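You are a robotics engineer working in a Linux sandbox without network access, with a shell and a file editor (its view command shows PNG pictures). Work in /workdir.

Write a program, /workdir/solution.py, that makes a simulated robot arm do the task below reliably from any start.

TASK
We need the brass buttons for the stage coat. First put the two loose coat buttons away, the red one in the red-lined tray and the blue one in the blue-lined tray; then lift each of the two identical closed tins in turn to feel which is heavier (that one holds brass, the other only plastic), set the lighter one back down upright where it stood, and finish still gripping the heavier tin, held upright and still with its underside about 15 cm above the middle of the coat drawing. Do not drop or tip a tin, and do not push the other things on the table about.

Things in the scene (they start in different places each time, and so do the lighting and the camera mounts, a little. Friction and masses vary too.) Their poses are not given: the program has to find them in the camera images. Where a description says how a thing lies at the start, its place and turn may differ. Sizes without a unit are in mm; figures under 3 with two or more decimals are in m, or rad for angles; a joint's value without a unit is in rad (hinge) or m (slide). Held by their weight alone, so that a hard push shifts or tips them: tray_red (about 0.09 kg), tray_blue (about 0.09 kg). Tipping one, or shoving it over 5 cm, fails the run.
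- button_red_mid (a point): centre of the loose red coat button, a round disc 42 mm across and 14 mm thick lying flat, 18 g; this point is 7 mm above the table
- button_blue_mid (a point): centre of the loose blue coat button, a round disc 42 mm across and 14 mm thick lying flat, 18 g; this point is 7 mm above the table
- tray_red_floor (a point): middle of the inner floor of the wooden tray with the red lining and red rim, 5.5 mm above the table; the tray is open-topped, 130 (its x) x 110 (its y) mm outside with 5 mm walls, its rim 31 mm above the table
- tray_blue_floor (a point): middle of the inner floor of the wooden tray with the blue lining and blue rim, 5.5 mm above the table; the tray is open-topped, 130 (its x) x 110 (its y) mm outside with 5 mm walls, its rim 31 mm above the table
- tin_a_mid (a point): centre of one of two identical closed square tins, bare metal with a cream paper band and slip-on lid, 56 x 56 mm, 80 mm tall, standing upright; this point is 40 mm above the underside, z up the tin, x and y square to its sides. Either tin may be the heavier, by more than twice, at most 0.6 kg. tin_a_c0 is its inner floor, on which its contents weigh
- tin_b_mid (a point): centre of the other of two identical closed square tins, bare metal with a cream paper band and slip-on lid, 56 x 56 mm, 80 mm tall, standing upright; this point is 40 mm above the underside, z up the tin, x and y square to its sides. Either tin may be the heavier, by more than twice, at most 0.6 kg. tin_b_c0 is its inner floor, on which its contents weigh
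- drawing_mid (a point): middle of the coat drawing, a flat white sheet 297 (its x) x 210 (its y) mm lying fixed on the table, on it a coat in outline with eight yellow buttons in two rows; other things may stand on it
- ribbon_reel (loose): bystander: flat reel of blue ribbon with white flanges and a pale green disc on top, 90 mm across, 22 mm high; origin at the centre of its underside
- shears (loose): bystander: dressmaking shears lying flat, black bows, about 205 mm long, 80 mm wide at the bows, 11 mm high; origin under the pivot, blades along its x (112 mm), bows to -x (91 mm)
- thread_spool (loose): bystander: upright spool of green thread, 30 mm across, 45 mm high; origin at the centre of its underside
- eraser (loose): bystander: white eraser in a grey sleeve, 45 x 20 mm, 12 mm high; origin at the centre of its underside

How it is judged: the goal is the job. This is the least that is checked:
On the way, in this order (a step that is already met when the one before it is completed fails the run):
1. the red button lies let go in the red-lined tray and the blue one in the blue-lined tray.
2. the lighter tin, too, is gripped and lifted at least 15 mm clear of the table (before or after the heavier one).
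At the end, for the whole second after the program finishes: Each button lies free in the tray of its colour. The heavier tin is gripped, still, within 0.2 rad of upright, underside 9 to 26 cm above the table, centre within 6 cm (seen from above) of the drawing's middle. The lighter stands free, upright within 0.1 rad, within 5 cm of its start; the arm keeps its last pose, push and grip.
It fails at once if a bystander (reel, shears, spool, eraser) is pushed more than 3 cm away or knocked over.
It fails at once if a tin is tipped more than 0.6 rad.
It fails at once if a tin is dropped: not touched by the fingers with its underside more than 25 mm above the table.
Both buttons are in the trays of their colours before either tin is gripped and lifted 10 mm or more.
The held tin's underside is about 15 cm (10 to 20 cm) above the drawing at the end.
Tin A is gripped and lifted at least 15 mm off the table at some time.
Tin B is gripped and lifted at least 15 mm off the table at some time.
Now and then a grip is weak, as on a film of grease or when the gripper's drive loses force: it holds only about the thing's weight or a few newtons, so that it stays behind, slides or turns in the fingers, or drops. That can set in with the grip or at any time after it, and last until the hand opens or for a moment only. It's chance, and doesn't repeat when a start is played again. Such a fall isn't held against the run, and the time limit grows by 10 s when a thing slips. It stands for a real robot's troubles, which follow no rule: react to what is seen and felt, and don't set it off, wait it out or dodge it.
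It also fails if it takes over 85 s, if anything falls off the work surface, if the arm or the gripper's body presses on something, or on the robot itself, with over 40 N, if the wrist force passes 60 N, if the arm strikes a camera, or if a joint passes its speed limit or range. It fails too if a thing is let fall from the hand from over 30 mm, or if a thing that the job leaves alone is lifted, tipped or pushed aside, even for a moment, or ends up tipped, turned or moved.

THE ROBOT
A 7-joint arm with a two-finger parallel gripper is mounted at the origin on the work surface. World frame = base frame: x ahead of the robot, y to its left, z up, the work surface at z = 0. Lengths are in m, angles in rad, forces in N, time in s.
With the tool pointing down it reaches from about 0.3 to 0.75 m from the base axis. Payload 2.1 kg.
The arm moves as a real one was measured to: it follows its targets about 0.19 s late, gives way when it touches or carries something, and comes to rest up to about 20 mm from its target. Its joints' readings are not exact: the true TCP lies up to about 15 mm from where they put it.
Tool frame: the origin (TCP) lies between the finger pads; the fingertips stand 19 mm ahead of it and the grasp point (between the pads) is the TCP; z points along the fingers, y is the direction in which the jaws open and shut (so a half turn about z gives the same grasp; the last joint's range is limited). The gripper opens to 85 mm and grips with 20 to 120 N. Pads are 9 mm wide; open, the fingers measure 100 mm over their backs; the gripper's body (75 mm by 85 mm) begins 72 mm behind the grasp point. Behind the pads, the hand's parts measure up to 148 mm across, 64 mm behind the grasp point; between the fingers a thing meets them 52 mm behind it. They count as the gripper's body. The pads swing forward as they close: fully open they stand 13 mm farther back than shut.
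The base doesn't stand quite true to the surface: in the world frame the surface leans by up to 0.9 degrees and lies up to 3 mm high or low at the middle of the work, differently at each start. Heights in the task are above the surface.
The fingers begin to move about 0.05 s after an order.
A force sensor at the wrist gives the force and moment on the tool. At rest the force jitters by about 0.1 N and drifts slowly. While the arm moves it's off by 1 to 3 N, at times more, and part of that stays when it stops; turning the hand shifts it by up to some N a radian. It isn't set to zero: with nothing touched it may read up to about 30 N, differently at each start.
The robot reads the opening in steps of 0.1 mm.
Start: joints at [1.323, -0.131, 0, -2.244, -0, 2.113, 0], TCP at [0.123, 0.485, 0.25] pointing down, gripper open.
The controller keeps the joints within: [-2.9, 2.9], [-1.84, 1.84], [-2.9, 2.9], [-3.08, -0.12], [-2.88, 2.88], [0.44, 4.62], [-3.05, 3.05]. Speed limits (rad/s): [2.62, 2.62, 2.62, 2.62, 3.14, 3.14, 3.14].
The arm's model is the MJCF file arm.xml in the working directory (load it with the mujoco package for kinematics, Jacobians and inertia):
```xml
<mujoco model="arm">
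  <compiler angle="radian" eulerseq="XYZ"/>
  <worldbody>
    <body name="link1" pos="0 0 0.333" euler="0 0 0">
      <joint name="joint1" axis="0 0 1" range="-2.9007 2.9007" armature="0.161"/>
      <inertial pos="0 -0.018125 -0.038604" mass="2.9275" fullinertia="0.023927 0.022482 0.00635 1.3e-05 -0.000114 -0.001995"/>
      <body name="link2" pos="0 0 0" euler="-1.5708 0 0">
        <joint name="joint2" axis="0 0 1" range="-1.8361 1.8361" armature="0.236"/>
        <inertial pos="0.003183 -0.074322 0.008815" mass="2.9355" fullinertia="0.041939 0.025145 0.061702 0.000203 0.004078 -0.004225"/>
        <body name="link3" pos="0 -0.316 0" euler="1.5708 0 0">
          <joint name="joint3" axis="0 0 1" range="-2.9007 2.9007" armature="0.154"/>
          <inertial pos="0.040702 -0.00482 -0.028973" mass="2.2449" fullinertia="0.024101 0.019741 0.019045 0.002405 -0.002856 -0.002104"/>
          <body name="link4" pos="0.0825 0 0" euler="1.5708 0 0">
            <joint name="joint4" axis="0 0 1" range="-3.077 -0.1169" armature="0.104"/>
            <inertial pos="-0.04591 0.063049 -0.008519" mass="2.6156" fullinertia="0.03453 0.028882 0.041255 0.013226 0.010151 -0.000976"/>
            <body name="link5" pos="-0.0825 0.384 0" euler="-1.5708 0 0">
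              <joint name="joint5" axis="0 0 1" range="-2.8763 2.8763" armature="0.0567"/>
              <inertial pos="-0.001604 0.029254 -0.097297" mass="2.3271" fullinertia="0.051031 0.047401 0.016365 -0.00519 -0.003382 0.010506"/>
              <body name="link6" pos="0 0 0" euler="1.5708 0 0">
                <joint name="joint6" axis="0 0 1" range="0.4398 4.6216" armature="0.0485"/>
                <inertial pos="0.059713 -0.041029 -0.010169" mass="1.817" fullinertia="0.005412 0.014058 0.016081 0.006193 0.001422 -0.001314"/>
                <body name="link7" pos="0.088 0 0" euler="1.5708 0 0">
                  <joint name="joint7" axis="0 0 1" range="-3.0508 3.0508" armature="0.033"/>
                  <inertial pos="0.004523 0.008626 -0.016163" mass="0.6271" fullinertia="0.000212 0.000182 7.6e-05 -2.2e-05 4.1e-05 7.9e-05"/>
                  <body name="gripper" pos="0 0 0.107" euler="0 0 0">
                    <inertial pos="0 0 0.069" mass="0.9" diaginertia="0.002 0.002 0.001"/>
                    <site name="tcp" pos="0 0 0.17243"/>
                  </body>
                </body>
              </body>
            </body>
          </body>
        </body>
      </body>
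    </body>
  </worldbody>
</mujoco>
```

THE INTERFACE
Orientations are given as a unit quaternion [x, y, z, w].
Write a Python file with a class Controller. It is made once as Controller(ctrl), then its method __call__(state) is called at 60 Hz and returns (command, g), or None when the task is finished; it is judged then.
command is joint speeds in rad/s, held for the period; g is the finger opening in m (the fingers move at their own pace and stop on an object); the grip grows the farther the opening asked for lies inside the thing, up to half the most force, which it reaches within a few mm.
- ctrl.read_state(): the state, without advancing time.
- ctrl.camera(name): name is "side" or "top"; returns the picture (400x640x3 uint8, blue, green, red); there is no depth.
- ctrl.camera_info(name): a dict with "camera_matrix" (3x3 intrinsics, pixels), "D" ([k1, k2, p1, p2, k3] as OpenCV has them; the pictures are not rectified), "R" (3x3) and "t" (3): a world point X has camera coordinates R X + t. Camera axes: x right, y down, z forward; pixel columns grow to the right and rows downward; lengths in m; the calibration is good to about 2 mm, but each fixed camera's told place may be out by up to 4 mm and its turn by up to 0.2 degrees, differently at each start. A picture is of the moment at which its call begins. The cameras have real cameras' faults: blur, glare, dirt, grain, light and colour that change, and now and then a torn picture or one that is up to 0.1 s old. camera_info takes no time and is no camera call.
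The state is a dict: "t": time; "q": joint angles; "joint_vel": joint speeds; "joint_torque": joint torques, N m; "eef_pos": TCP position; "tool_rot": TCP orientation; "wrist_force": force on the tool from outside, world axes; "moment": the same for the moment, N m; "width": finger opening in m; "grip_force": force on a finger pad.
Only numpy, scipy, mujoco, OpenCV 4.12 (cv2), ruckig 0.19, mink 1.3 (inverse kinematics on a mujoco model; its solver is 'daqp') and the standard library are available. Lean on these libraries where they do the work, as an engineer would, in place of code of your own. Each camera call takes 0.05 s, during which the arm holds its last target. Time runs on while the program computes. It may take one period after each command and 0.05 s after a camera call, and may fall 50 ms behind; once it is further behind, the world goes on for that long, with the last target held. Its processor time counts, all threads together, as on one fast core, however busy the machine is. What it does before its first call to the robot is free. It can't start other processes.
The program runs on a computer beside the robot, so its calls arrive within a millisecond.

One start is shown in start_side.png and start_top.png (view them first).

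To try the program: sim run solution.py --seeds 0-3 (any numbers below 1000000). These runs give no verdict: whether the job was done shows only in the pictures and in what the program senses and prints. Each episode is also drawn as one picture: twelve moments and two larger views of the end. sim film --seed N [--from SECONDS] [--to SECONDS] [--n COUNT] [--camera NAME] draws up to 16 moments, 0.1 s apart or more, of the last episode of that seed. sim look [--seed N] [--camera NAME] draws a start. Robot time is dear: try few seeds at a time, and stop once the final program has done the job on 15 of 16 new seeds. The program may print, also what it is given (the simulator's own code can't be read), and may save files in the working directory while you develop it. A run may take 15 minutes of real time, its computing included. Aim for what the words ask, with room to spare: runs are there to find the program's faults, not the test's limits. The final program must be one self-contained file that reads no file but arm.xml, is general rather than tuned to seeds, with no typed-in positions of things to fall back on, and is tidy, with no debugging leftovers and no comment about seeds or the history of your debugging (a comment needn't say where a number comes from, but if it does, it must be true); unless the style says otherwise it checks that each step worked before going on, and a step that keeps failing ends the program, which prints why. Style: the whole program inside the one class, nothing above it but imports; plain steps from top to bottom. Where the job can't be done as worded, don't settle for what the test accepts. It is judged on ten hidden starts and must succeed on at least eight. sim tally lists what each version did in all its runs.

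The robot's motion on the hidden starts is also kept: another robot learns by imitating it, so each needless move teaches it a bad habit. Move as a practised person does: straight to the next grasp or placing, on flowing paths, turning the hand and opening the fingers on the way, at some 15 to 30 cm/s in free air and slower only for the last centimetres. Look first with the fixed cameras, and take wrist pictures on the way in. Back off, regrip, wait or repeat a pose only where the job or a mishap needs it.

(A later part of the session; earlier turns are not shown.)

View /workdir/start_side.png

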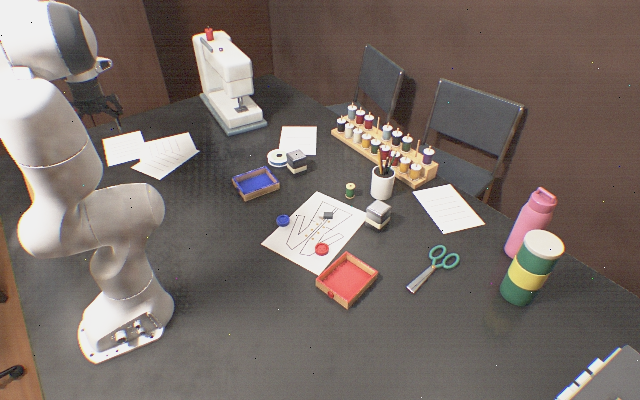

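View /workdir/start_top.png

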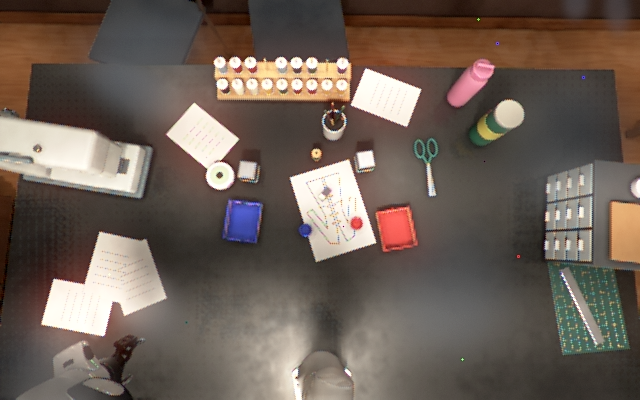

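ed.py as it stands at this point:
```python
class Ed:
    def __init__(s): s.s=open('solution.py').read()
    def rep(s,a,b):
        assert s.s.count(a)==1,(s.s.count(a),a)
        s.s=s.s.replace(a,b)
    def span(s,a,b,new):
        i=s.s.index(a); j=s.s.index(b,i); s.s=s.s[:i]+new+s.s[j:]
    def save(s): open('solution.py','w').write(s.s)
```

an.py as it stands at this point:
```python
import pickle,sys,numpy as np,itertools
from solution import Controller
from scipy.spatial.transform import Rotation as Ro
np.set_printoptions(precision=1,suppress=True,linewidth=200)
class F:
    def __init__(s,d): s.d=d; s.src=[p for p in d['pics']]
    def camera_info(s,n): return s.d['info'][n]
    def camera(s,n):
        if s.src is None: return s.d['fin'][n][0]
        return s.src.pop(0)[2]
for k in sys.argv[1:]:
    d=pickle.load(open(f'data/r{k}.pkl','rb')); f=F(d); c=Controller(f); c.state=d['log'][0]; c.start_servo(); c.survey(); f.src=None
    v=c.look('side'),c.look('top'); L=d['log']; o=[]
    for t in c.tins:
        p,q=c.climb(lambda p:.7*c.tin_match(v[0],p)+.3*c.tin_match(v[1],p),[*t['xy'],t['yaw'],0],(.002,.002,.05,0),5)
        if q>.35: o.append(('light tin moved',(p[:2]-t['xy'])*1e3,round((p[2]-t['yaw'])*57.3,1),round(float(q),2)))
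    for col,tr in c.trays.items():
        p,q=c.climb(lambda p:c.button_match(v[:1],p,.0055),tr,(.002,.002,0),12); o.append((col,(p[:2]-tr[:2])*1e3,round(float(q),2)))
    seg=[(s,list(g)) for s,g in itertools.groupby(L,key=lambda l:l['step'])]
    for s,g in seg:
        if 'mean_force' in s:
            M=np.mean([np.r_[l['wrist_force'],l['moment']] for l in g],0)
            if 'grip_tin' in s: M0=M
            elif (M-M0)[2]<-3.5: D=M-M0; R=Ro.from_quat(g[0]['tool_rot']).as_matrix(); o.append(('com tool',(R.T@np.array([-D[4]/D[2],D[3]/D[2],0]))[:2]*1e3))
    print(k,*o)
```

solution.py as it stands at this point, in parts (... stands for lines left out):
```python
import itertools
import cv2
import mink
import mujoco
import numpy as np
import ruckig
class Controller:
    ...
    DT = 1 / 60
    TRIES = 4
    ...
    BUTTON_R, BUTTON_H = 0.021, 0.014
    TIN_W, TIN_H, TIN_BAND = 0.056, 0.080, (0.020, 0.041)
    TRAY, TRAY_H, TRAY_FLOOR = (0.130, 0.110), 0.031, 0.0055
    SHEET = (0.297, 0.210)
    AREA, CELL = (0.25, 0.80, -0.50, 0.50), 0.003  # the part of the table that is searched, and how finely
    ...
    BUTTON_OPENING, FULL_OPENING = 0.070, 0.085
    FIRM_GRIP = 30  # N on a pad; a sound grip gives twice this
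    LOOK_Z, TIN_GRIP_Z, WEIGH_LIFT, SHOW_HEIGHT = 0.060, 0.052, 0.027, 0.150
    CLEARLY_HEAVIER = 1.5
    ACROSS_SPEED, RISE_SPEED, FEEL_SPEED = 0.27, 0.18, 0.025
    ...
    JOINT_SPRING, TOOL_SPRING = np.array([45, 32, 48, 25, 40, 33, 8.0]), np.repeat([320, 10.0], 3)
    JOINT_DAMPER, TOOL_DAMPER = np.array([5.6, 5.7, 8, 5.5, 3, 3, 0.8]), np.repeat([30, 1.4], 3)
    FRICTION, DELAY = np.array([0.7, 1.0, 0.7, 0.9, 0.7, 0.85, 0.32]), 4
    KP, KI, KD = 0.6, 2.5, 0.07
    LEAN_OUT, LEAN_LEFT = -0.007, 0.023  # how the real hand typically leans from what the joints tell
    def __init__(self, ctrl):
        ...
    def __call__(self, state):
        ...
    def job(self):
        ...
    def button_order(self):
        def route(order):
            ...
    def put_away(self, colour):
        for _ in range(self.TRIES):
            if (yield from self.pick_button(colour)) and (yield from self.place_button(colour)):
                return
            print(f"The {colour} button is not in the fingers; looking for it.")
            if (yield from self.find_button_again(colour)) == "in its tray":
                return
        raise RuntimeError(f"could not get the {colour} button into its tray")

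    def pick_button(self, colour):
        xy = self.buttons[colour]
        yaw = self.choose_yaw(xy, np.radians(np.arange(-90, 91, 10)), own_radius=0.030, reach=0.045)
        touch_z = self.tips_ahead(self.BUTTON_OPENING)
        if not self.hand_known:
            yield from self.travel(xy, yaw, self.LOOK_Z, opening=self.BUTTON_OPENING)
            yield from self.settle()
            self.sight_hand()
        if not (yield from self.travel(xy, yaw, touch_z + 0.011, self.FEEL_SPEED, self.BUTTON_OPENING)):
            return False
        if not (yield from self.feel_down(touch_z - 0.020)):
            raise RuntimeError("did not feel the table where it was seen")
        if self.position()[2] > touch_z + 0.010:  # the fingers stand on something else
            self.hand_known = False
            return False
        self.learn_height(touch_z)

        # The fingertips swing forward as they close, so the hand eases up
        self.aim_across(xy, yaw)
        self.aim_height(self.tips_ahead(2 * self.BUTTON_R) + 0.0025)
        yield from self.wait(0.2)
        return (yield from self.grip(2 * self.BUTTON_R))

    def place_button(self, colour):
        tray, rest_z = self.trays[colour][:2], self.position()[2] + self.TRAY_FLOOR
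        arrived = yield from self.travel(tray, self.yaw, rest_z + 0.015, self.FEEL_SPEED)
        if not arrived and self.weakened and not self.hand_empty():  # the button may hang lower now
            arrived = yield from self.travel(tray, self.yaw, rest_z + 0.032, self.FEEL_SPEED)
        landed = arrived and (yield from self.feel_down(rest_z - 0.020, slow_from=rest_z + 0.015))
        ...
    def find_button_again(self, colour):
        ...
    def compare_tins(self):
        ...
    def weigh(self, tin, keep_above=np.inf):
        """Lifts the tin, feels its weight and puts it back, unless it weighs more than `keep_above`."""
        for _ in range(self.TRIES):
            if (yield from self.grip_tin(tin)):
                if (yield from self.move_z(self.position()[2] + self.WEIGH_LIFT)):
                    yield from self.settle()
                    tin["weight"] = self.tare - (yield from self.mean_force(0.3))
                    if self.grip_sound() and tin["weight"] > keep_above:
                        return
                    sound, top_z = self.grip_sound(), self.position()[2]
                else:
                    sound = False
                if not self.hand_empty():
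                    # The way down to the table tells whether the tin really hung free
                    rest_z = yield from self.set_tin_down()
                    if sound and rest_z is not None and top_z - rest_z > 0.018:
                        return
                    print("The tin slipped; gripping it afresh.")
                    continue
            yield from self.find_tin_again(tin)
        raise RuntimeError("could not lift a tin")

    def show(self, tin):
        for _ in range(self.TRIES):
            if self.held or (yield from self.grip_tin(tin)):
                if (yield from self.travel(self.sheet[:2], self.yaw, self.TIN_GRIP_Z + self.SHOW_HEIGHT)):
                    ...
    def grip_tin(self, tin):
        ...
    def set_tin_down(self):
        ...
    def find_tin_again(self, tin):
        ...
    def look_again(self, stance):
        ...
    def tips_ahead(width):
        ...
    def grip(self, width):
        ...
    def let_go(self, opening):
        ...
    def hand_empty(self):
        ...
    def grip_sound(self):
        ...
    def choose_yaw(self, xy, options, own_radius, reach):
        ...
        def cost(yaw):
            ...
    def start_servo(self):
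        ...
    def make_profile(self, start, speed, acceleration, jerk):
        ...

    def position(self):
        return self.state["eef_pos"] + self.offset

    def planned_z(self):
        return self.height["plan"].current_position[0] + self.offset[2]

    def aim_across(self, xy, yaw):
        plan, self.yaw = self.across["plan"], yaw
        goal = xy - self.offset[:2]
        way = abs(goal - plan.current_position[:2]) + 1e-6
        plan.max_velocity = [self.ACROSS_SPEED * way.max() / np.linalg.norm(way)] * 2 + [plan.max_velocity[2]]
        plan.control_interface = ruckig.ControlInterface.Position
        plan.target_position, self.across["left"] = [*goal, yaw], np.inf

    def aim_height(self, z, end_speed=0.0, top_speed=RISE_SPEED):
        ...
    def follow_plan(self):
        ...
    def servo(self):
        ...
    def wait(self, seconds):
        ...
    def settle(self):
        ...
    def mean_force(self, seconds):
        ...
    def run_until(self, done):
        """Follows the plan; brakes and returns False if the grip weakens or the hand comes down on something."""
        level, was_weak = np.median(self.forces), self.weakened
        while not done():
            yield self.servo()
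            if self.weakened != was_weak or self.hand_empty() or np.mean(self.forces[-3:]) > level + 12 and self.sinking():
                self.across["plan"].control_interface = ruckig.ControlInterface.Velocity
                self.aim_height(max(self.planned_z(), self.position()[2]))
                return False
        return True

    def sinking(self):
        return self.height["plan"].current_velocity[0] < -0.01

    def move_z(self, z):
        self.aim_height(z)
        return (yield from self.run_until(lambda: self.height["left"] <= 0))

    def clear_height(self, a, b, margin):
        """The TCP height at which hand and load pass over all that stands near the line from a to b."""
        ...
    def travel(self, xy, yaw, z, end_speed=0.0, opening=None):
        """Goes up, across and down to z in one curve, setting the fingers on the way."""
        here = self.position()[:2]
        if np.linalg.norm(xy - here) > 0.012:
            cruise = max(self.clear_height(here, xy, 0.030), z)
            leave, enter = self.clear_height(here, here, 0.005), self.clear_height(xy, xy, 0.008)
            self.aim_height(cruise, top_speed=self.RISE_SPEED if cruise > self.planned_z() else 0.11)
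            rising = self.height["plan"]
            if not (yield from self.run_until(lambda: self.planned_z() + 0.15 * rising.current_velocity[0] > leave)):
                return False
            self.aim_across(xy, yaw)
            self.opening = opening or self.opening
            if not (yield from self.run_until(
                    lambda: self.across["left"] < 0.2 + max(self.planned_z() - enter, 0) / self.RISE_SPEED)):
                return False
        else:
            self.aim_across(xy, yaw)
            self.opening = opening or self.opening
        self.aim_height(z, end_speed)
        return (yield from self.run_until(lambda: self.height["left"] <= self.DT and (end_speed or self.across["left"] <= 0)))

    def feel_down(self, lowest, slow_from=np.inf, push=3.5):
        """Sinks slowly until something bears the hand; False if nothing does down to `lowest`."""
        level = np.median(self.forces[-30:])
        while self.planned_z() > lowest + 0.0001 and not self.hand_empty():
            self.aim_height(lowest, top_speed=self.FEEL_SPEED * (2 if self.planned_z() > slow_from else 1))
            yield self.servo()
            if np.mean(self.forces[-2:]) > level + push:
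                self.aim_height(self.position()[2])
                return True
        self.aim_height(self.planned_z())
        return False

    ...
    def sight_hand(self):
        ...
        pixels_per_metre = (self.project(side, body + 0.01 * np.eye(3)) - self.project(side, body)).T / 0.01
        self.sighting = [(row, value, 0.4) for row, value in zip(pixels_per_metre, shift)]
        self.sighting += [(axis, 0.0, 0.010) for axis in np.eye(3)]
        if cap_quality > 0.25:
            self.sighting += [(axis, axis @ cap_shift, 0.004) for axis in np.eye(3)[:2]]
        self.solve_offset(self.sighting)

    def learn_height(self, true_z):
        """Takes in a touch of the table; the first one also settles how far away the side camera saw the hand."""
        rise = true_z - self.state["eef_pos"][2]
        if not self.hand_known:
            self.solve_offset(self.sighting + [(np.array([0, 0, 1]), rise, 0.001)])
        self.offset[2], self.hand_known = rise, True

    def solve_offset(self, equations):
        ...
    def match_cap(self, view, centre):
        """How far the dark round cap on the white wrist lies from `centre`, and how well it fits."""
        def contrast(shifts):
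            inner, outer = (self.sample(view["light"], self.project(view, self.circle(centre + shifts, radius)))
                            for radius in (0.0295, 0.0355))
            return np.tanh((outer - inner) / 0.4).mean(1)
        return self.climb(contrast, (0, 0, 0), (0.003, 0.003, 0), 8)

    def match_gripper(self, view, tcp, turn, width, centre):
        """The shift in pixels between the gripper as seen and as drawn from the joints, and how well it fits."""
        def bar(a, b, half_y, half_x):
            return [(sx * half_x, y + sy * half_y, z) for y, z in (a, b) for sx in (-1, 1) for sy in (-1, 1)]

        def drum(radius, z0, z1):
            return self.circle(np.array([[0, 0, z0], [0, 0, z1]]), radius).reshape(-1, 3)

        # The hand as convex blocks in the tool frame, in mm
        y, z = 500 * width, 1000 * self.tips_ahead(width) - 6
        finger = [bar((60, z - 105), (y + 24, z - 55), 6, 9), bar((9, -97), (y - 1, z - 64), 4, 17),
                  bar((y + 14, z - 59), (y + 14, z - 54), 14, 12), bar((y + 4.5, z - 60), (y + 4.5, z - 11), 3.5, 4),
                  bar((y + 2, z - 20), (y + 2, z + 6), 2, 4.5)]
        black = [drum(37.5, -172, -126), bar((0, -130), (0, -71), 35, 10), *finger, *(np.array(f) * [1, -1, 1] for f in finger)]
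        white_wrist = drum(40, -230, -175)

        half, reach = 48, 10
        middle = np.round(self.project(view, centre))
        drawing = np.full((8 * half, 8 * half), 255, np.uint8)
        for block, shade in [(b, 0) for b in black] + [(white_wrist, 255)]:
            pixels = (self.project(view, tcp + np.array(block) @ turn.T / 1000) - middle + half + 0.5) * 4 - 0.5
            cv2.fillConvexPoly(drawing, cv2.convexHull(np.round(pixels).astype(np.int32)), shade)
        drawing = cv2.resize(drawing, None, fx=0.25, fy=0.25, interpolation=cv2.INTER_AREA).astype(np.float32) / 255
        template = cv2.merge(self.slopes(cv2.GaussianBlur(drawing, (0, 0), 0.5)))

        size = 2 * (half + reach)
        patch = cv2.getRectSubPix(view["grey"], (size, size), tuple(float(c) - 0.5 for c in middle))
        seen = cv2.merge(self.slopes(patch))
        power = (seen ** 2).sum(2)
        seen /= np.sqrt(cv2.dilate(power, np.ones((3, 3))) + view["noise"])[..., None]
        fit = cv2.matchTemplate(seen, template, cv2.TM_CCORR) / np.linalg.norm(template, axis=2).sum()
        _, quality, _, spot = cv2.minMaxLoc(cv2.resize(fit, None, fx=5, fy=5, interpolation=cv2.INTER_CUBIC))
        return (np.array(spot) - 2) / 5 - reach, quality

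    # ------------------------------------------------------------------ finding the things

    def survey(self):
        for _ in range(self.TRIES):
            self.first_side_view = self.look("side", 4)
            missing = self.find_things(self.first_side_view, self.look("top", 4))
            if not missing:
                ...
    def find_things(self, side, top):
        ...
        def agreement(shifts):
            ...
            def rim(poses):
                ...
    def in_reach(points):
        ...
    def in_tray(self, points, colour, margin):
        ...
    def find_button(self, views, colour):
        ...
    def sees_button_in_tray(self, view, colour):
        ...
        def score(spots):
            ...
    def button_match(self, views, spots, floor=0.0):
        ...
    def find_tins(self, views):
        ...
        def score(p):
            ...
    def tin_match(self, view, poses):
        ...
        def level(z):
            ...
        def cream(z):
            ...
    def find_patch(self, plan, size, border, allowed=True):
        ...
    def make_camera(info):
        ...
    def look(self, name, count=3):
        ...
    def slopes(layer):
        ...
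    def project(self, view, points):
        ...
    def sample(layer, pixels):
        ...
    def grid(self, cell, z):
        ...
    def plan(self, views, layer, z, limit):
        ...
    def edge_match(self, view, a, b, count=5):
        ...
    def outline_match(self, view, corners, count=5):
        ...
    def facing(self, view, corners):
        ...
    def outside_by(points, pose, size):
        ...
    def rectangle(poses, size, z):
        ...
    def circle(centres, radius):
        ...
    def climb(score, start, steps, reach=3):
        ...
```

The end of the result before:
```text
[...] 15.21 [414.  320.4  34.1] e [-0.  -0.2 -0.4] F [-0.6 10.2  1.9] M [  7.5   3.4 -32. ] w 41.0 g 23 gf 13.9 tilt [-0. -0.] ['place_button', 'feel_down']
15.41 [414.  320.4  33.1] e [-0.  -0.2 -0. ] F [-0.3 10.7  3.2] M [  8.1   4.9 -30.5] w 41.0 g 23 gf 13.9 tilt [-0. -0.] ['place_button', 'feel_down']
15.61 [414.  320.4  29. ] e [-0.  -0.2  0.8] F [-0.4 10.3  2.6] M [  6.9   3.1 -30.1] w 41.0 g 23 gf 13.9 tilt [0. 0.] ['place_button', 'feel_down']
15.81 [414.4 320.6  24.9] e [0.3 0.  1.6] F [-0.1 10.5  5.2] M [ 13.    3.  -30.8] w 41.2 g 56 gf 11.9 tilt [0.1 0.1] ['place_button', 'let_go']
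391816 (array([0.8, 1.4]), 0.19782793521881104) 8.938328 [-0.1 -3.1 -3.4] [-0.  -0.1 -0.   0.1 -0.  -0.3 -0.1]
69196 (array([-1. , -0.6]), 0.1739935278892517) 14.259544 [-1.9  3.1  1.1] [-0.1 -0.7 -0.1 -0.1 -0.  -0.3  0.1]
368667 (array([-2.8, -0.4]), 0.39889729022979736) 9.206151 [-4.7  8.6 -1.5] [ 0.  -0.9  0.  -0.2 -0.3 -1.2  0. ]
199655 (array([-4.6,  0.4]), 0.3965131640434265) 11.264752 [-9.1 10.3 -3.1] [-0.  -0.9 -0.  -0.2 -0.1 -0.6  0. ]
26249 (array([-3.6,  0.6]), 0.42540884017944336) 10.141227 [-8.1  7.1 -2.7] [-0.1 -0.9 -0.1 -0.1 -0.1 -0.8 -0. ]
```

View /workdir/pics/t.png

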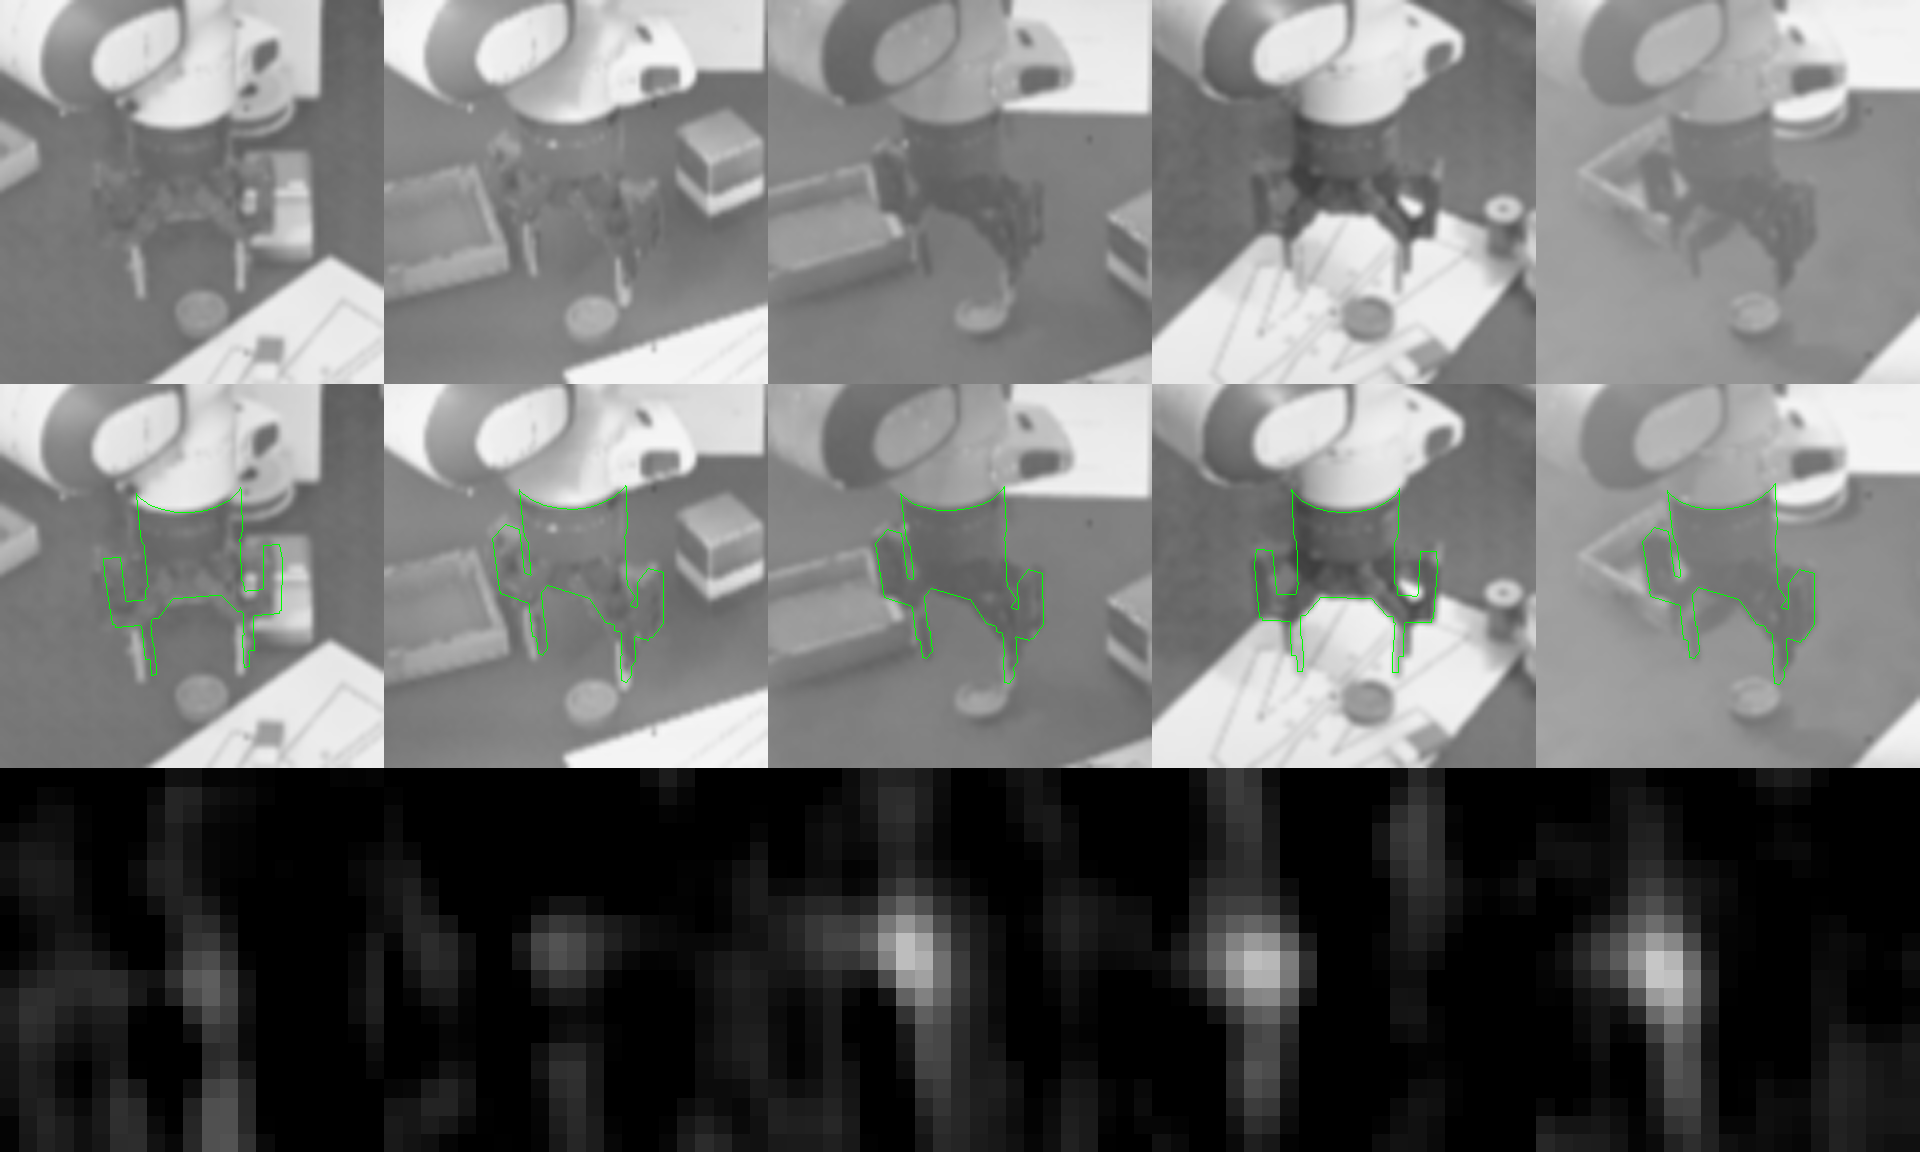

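```bash
cd /workdir; cat > v6.py <<'E'
exec(open('an.py').read().split('for k in sys')[0])
import cv2,glob
np.set_printoptions(precision=1)
def grab(c,f,st,first):
    mg=c.match_gripper; S={}
    def M(view,tcp,turn,w,centre):
        rs=cv2.resize; got=[]
        cv2.resize=lambda a,*x,**k:(got.append(a),rs(a,*x,**k))[1]
        r=mg(view,tcp,turn,w,centre); cv2.resize=rs; S.update(view=view,dr=got[0],fit=got[1],c=np.round(c.project(view,centre)).astype(int),first=first); return r[0],1
    c.match_gripper=M; mc=c.match_cap
    def C(*a): r=mc(*a); S['cap']=r; return r
    c.match_cap=C; f.read_state=lambda:st; c.sight_hand(); c.match_gripper=mg; c.match_cap=mc
    S['rate']=(c.project(S['view'],st['eef_pos']+[0,0,.08]+.01*np.eye(3))-c.project(S['view'],st['eef_pos']+[0,0,.08])).T/.01
    return S
D=[]
for p in sorted(glob.glob('data/r*.pkl')):
    d=pickle.load(open(p,'rb')); f=F(d); c=Controller(f); c.state=d['log'][0]; c.start_servo(); c.survey()
    t=d['pics'][8][0]; st=[l for l in d['log'] if l['t']<=t][-1]; D.append((p[5:-4],grab(c,f,st,c.first_side_view)))
for n in ('id156713','id50183','id271597','jd26249','jd76402'):
    log,pics,info=pickle.load(open(f'data/{n}.pkl','rb')); f=F(dict(pics=[],info=info)); c=Controller(f)
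    L=lambda P,k:[(0,0,P[m][i%len(P[m])]) for m in('side','top') for i in range(k)]
    f.src=L(pics[0],4); c.survey(); c.offset=0
    for P in pics[1:]:
        if P['st']['width']>.05: f.src=L(P,3); D.append((n,grab(c,f,P['st'],c.first_side_view)))
pickle.dump([(n,{**S,'view':{k:S['view'][k] for k in('edges','grey','light','noise')},'first':{k:S['first'][k] for k in('edges','grey','light','noise')}}) for n,S in D],open('data/hands.pk','wb'))
E
python v6.py; cat > v7.py <<'E'
import pickle,numpy as np,cv2
from solution import Controller as C
np.set_printoptions(precision=1,suppress=True,linewidth=200)
D=pickle.load(open('data/hands.pk','rb'))
def maps(S):
    dr=cv2.GaussianBlur(cv2.resize(S['dr'],None,fx=.25,fy=.25,interpolation=cv2.INTER_AREA).astype(np.float32)/255,(0,0),.5); gx,gy=C.slopes(dr); m=np.hypot(gx,gy)+1e-6
    T=cv2.merge([(gx*gx-gy*gy)/m,2*gx*gy/m]); x,y=S['c']; cut=lambda a:cv2.copyMakeBorder(a,58,58,58,58,0)[y:y+116,x:x+116]
    now,bef=cut(S['view']['edges']),cut(S['first']['edges'])
    u=cv2.matchTemplate(now,T,cv2.TM_CCORR)/m.sum()
    same=((now*bef).sum(2)/((now**2).sum(2)+.02)).clip(0,1)
    ub=cv2.matchTemplate(now*(1-same[...,None]),T,cv2.TM_CCORR)/m.sum()
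    return S['fit'],u,ub
def peak(f):
    F=cv2.resize(f,None,fx=5,fy=5,interpolation=cv2.INTER_CUBIC); _,q,_,s=cv2.minMaxLoc(F); G=F.copy(); cv2.circle(G,s,11,-1,-1)
    return (np.array(s)-2)/5-10,q,G.max()/q
M=[maps(S) for n,S in D]
for w in [(1,0,0),(0,1,0),(0,0,1),(.5,0,1),(.5,1,0),(.3,.5,.5)]:
    R=[peak(sum(a*b for a,b in zip(w,m))) for m in M]; lat=np.array([r[0][0]-(S['rate']@S['cap'][0])[0] for r,(n,S) in zip(R,D)])
    sp=np.mean([np.std([r[0] for r,(n,S) in zip(R,D) if n==k],0) for k in('id156713','id50183','id271597','jd26249','jd76402')],0)
    print(w,'spread',(sp*10),'lat-cap %.2f +- %.2f max %.1f'%(lat.mean(),lat.std(),abs(lat-lat.mean()).max()),'minq %.2f'%min(r[1] for r in R),'2nd %.2f'%max(r[2] for r in R),'mean',np.mean([r[0] for r in R],0)*10,[(r[0],round(r[1],2),round(float(r[2]),2)) for r,(n,S) in zip(R,D) if n in('r391816','r69196')])
    print('    ',lat[:13])
E
python v7.py
```

```text
(1, 0, 0) spread [4.  3.7] lat-cap -0.23 +- 0.64 max 2.5 minq 0.17 2nd 0.90 mean [-26.7   2.1] [(array([0.8, 1.4]), 0.2, 0.9), (array([-1. , -0.6]), 0.17, 0.62)]
     [ 0.4  0.  -0.1 -0.4  0.5  0.5  0.   2.2  0.7  0.1  1.5  0.3 -0.2]
(0, 1, 0) spread [3.8 4.1] lat-cap -0.39 +- 0.50 max 1.2 minq 0.21 2nd 0.90 mean [-28.4   2.4] [(array([-1.6,  2.4]), 0.28, 0.77), (array([-2.4, -0.4]), 0.21, 0.9)]
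     [ 0.6  0.2 -0.1 -0.4  0.3  0.3 -0.4 -0.2  0.7 -0.3  0.1 -0.5 -0.4]
(0, 0, 1) spread [3.8 4. ] lat-cap -0.39 +- 0.50 max 1.2 minq 0.17 2nd 0.88 mean [-28.4   2.3] [(array([-1.6,  2.4]), 0.27, 0.73), (array([-2.2, -0.6]), 0.17, 0.88)]
     [ 0.6  0.2  0.1 -0.2  0.3  0.3 -0.4 -0.2  0.5 -0.3  0.3 -0.5 -0.4]
(0.5, 0, 1) spread [3.9 3.9] lat-cap -0.30 +- 0.55 max 1.4 minq 0.25 2nd 0.85 mean [-27.5   2.3] [(array([-0.4,  1.6]), 0.3, 0.84), (array([-1.4, -0.6]), 0.25, 0.73)]
     [ 0.6  0.2  0.1 -0.4  0.3  0.3 -0.2  1.   0.7 -0.1  1.1 -0.3 -0.2]
(0.5, 1, 0) spread [3.8 3.9] lat-cap -0.32 +- 0.54 max 1.4 minq 0.28 2nd 0.87 mean [-27.7   2. ] [(array([-0.4,  1.6]), 0.3, 0.87), (array([-1.6, -0.6]), 0.28, 0.78)]
     [ 0.4  0.2 -0.1 -0.4  0.3  0.3 -0.2  1.   0.7 -0.1  0.9 -0.3 -0.4]
(0.3, 0.5, 0.5) spread [3.7 3.9] lat-cap -0.35 +- 0.52 max 1.3 minq 0.24 2nd 0.85 mean [-28.    2.2] [(array([-1.4,  2. ]), 0.28, 0.76), (array([-1.6, -0.6]), 0.24, 0.81)]
     [ 0.6  0.2 -0.1 -0.4  0.3  0.3 -0.2  0.   0.7 -0.1  0.9 -0.3 -0.4]
```

```bash
cd /workdir; python - <<'E'
from ed import Ed
e=Ed()
e.span("        for _ in range(self.TRIES):\n            side = self.look","    def learn_height",'''        for _ in range(self.TRIES):
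            top, side = self.look("top"), self.look("side")
            state = self.ctrl.read_state()
            tcp = state["eef_pos"]
            out = np.r_[tcp[:2], 0] / np.linalg.norm(tcp[:2])
            lean = mink.SO3.exp(self.LEAN_LEFT * out - self.LEAN_OUT * np.cross([0, 0, 1], out))
            turn = (lean @ mink.SO3(np.roll(state["tool_rot"], 1))).as_matrix()

            # Each equation is (row, value, spread), with row @ offset = value
            self.sighting = [(axis, 0.0, 0.010) for axis in np.eye(3)]
            cap_shift, quality = self.match_cap(top, tcp - 0.346 * turn[:, 2])
            if quality > 0.25:
                self.sighting += [(axis, axis @ cap_shift, 0.003) for axis in np.eye(3)[:2]]
            self.solve_offset(self.sighting)

            body = tcp - 0.08 * turn[:, 2]
            pixels_per_metre = (self.project(side, body + 0.01 * np.eye(3)) - self.project(side, body)).T / 0.01
            shift, quality = self.match_gripper(side, tcp, turn, state["width"], pixels_per_metre @ self.offset)
            if quality > 0.12:
                self.sighting += [(row, value, 0.2 / quality) for row, value in zip(pixels_per_metre, shift)]
                self.solve_offset(self.sighting)
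                return
        raise RuntimeError("cannot see the gripper")

''')
e.rep("def match_gripper(self, view, tcp, turn, width, centre):","def match_gripper(self, view, tcp, turn, width, likely_shift):")
e.rep('''        middle = np.round(self.project(view, centre))
''','''        middle = np.round(self.project(view, tcp - 0.07 * turn[:, 2])).astype(int)
''')
e.span("        template = cv2.merge(self.slopes(","    # ------------------------------------------------------------------ finding",'''        gx, gy = self.slopes(cv2.GaussianBlur(drawing, (0, 0), 0.5))
        strength = np.hypot(gx, gy) + 1e-6

        # Any edge along the outline counts, and a little more if it is darker on the inside
        def window(layer):
            pad = half + reach
            padded = cv2.copyMakeBorder(layer, pad, pad, pad, pad, cv2.BORDER_REPLICATE)
            return padded[middle[1]:middle[1] + 2 * pad, middle[0]:middle[0] + 2 * pad]
        seen = cv2.merge(self.slopes(window(view["grey"])))
        seen /= np.sqrt(cv2.dilate((seen ** 2).sum(2), np.ones((3, 3))) + view["noise"])[..., None]
        edges = cv2.merge([(gx * gx - gy * gy) / strength, 2 * gx * gy / strength])
        fit = cv2.matchTemplate(window(view["edges"]), edges, cv2.TM_CCORR)
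        fit += 0.3 * cv2.matchTemplate(seen, cv2.merge([gx, gy]), cv2.TM_CCORR)
        fit = cv2.resize(fit / strength.sum(), None, fx=5, fy=5, interpolation=cv2.INTER_CUBIC)
        shifts = (np.dstack(np.indices(fit.shape)[::-1]) - 2) / 5 - reach
        best = (fit * np.exp(-((shifts - likely_shift) ** 2).sum(2) / 40)).argmax()
        return shifts.reshape(-1, 2)[best], fit.flat[best]

''')
e.rep('''        y, z = 500 * width, 1000 * self.tips_ahead(width) - 6
        finger = [bar((60, z - 105), (y + 24, z - 55), 6, 9), bar((9, -97), (y - 1, z - 64), 4, 17),
                  bar((y + 14, z - 59), (y + 14, z - 54), 14, 12), bar((y + 4.5, z - 60), (y + 4.5, z - 11), 3.5, 4),
                  bar((y + 2, z - 20), (y + 2, z + 6), 2, 4.5)]
        black = [drum(37.5, -172, -126), bar((0, -130), (0, -71), 35, 10), *finger, *(np.array(f) * [1, -1, 1] for f in finger)]
        white_wrist = drum(40, -230, -175)
''','''        y, tip = 500 * width, 1000 * self.tips_ahead(width)
        finger = [bar((60, tip - 113), (y + 24, tip - 63), 6, 9), bar((9, -99), (y - 1, tip - 72), 4, 17),
                  bar((y + 14, tip - 67), (y + 14, tip - 62), 14, 12), bar((y + 4.5, tip - 68), (y + 4.5, tip - 19), 3.5, 4),
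                  bar((y + 2, tip - 28), (y + 2, tip), 2, 4.5)]
        black = [drum(37.5, -174, -128), bar((0, -132), (0, -73), 35, 10), *finger, *(np.array(f) * [1, -1, 1] for f in finger)]
        white_wrist = drum(40, -230, -177)
''')
e.rep('''            self.aim_height(lowest, top_speed=self.FEEL_SPEED * (2 if self.planned_z() > slow_from else 1))
''','''            if self.planned_z() > slow_from + 0.001:
                self.aim_height(slow_from, self.FEEL_SPEED, top_speed=2 * self.FEEL_SPEED)
            else:
                self.aim_height(lowest, top_speed=self.FEEL_SPEED)
''')
e.span("        here = self.position()[:2]\n","    def feel_down(",'''        here, enter = self.position()[:2], z + 0.005
        if np.linalg.norm(xy - here) > 0.025:
            cruise = max(self.clear_height(here, xy, 0.030), z)
            leave, enter = self.clear_height(here, here, 0.005), self.clear_height(xy, xy, 0.008)
            self.aim_height(cruise, top_speed=self.RISE_SPEED if cruise > self.planned_z() else 0.11)
            if not (yield from self.run_until(lambda: self.planned_z() + 0.15 * self.climb_rate() > leave)):
                return False
        self.aim_across(xy, yaw)
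        self.opening = opening or self.opening
        if not (yield from self.run_until(lambda: self.across["left"] < 0.2 + max(self.planned_z() - enter, 0) / self.RISE_SPEED)):
            return False
        self.aim_height(z, end_speed)
        return (yield from self.run_until(lambda: self.height["left"] <= self.DT and (end_speed or self.across["left"] <= 0)))

''')
e.rep('''    def sinking(self):
        return self.height["plan"].current_velocity[0] < -0.01

''','')
e.rep('''            if self.weakened != was_weak or self.hand_empty() or np.mean(self.forces[-3:]) > level + 12 and self.sinking():
''','''            bumped = self.climb_rate() < -0.01 and np.mean(self.forces[-3:]) > level + 12
            if bumped or self.weakened != was_weak or self.hand_empty():
''')
e.rep('''    def aim_across(''','''    def climb_rate(self):
        return self.height["plan"].current_velocity[0]

    def aim_across(''')
e.save()
E
cat > an3.py <<'E'
exec(open('an.py').read().split('for k in sys')[0])
import glob
A=[]
for p in sorted(glob.glob('data/r*.pkl')):
    d=pickle.load(open(p,'rb')); f=F(d); c=Controller(f); L=d['log']; c.state=L[0]; c.start_servo(); c.survey()
    t=d['pics'][8][0]; st=[l for l in L if l['t']<=t][-1]; f.read_state=lambda:st
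    f.src=sorted(f.src[:6],key=lambda x:x[1]!='top'); c.sight_hand(); o1=c.offset.copy()
    i=[k for k in range(len(L)-1) if L[k]['step']=='put_away/pick_button/feel_down' and L[k+1]['step']!=L[k]['step']][0]; c.state=L[i+1]; c.learn_height(c.tips_ahead(.07))
    used=L[-1]['pos']-L[-1]['eef_pos']; f.src=None; v=c.look('side'),c.look('top'); r=None
    for t in c.tins:
        q,s=c.climb(lambda p:.7*c.tin_match(v[0],p)+.3*c.tin_match(v[1],p),[*t['xy'],t['yaw'],0],(.002,.002,.05,0),5)
        if s>.38:
            l=min((l for l in L if l['step'].endswith('grip_tin/grip') or 'grip_tin/close_on' in l['step']),key=lambda l:np.linalg.norm(l['pos'][:2]-t['xy'])); j=Ro.from_quat(l['tool_rot']).as_matrix()[:2,1]; j=j*np.sign(j[1])
            r=round(float(((q[:2]-t['xy']+(used-c.offset)[:2])@j)*1e3),1),j.round(1)
    g=[(round(L[k+1]['width']*1e3,1),round(float(Ro.from_quat(L[k]['tool_rot']).as_matrix()[:2,0]@(L[k]['eef_pos']+c.offset-L[k]['pos'])[:2]+Ro.from_quat(L[k]['tool_rot']).as_matrix()[:2,0]@L[k]['err'][:2]/1e3)*1e3,1)) for k in range(len(L)-1) if 'pick_button' in L[k]['step'] and 'place_button' in L[k+1]['step']]
    print(p[6:-4].ljust(7),'sight',o1*1e3,'touch',c.offset*1e3,'dz %.1f'%((o1-c.offset)[2]*1e3),'resid',r,'w,ex',g)
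E
python an3.py
```

```text
105638  sight [-8.   6.2 -3.3] touch [-7.2  7.7 -5.5] dz 2.3 resid None w,ex [(38.6, 1.9), (38.7, 2.1)]
14719   sight [-7.7  5.9 -4.2] touch [-7.3  6.7 -5.2] dz 1.1 resid (-2.1, array([-0.4,  0.9])) w,ex [(38.3, 0.9), (38.6, 1.4)]
199655  sight [-8.5 10.2 -4.1] touch [-7.7 11.2 -5.8] dz 1.7 resid (-3.0, array([-0.3,  1. ])) w,ex [(37.7, 1.7), (38.4, 1.4)]
26249   sight [-7.5  7.  -3.7] touch [-7.5  7.2 -3.9] dz 0.2 resid (1.1, array([-0.5,  0.9])) w,ex [(38.1, 1.6), (38.6, 2.5)]
271597  sight [-2.3  8.1 -2.9] touch [-1.6  9.3 -4.5] dz 1.6 resid (0.2, array([-0.,  1.])) w,ex [(38.6, 3.0), (38.7, 1.8), (38.7, 1.2)]
274409  sight [-1.9  9.7 -4.5] touch [-0.9 11.7 -7.6] dz 3.1 resid None w,ex [(38.6, 2.1), (38.7, -0.2)]
368667  sight [-5.1  9.1 -3.1] touch [-3.7 11.6 -7.2] dz 4.0 resid None w,ex [(37.8, 0.7), (38.3, 0.6)]
391816  sight [-5.1 -0.3 -5.4] touch [-5.3 -0.7 -4.5] dz -0.9 resid None w,ex [(37.1, 0.6), (35.6, -3.4)]
42106   sight [-6.8  0.2 -2.9] touch [-7.3 -0.5 -1.8] dz -1.1 resid (1.6, array([-0.4,  0.9])) w,ex [(38.6, 3.0), (38.7, 1.2)]
50183   sight [-6.1 -0.8 -3.9] touch [-5.7 -0.1 -5. ] dz 1.1 resid (2.5, array([-0.2,  1. ])) w,ex [(38.6, 1.4), (38.4, -0.9)]
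69196   sight [-4.4  4.4 -1.4] touch [-4.6  3.9 -0.3] dz -1.1 resid (0.2, array([0.8, 0.5])) w,ex [(37.5, -0.8), (37.8, -2.1)]
72108   sight [-7.6  6.6 -4.9] touch [-6.9  8.1 -7.7] dz 2.8 resid (-0.9, array([0., 1.])) w,ex [(38.4, 1.7), (38.6, -0.2)]
76402   sight [-5.3  4.3 -1.8] touch [-4.   6.5 -5.3] dz 3.4 resid (-1.6, array([-0.1,  1. ])) w,ex [(38.6, 2.2), (38.6, 0.8)]
```

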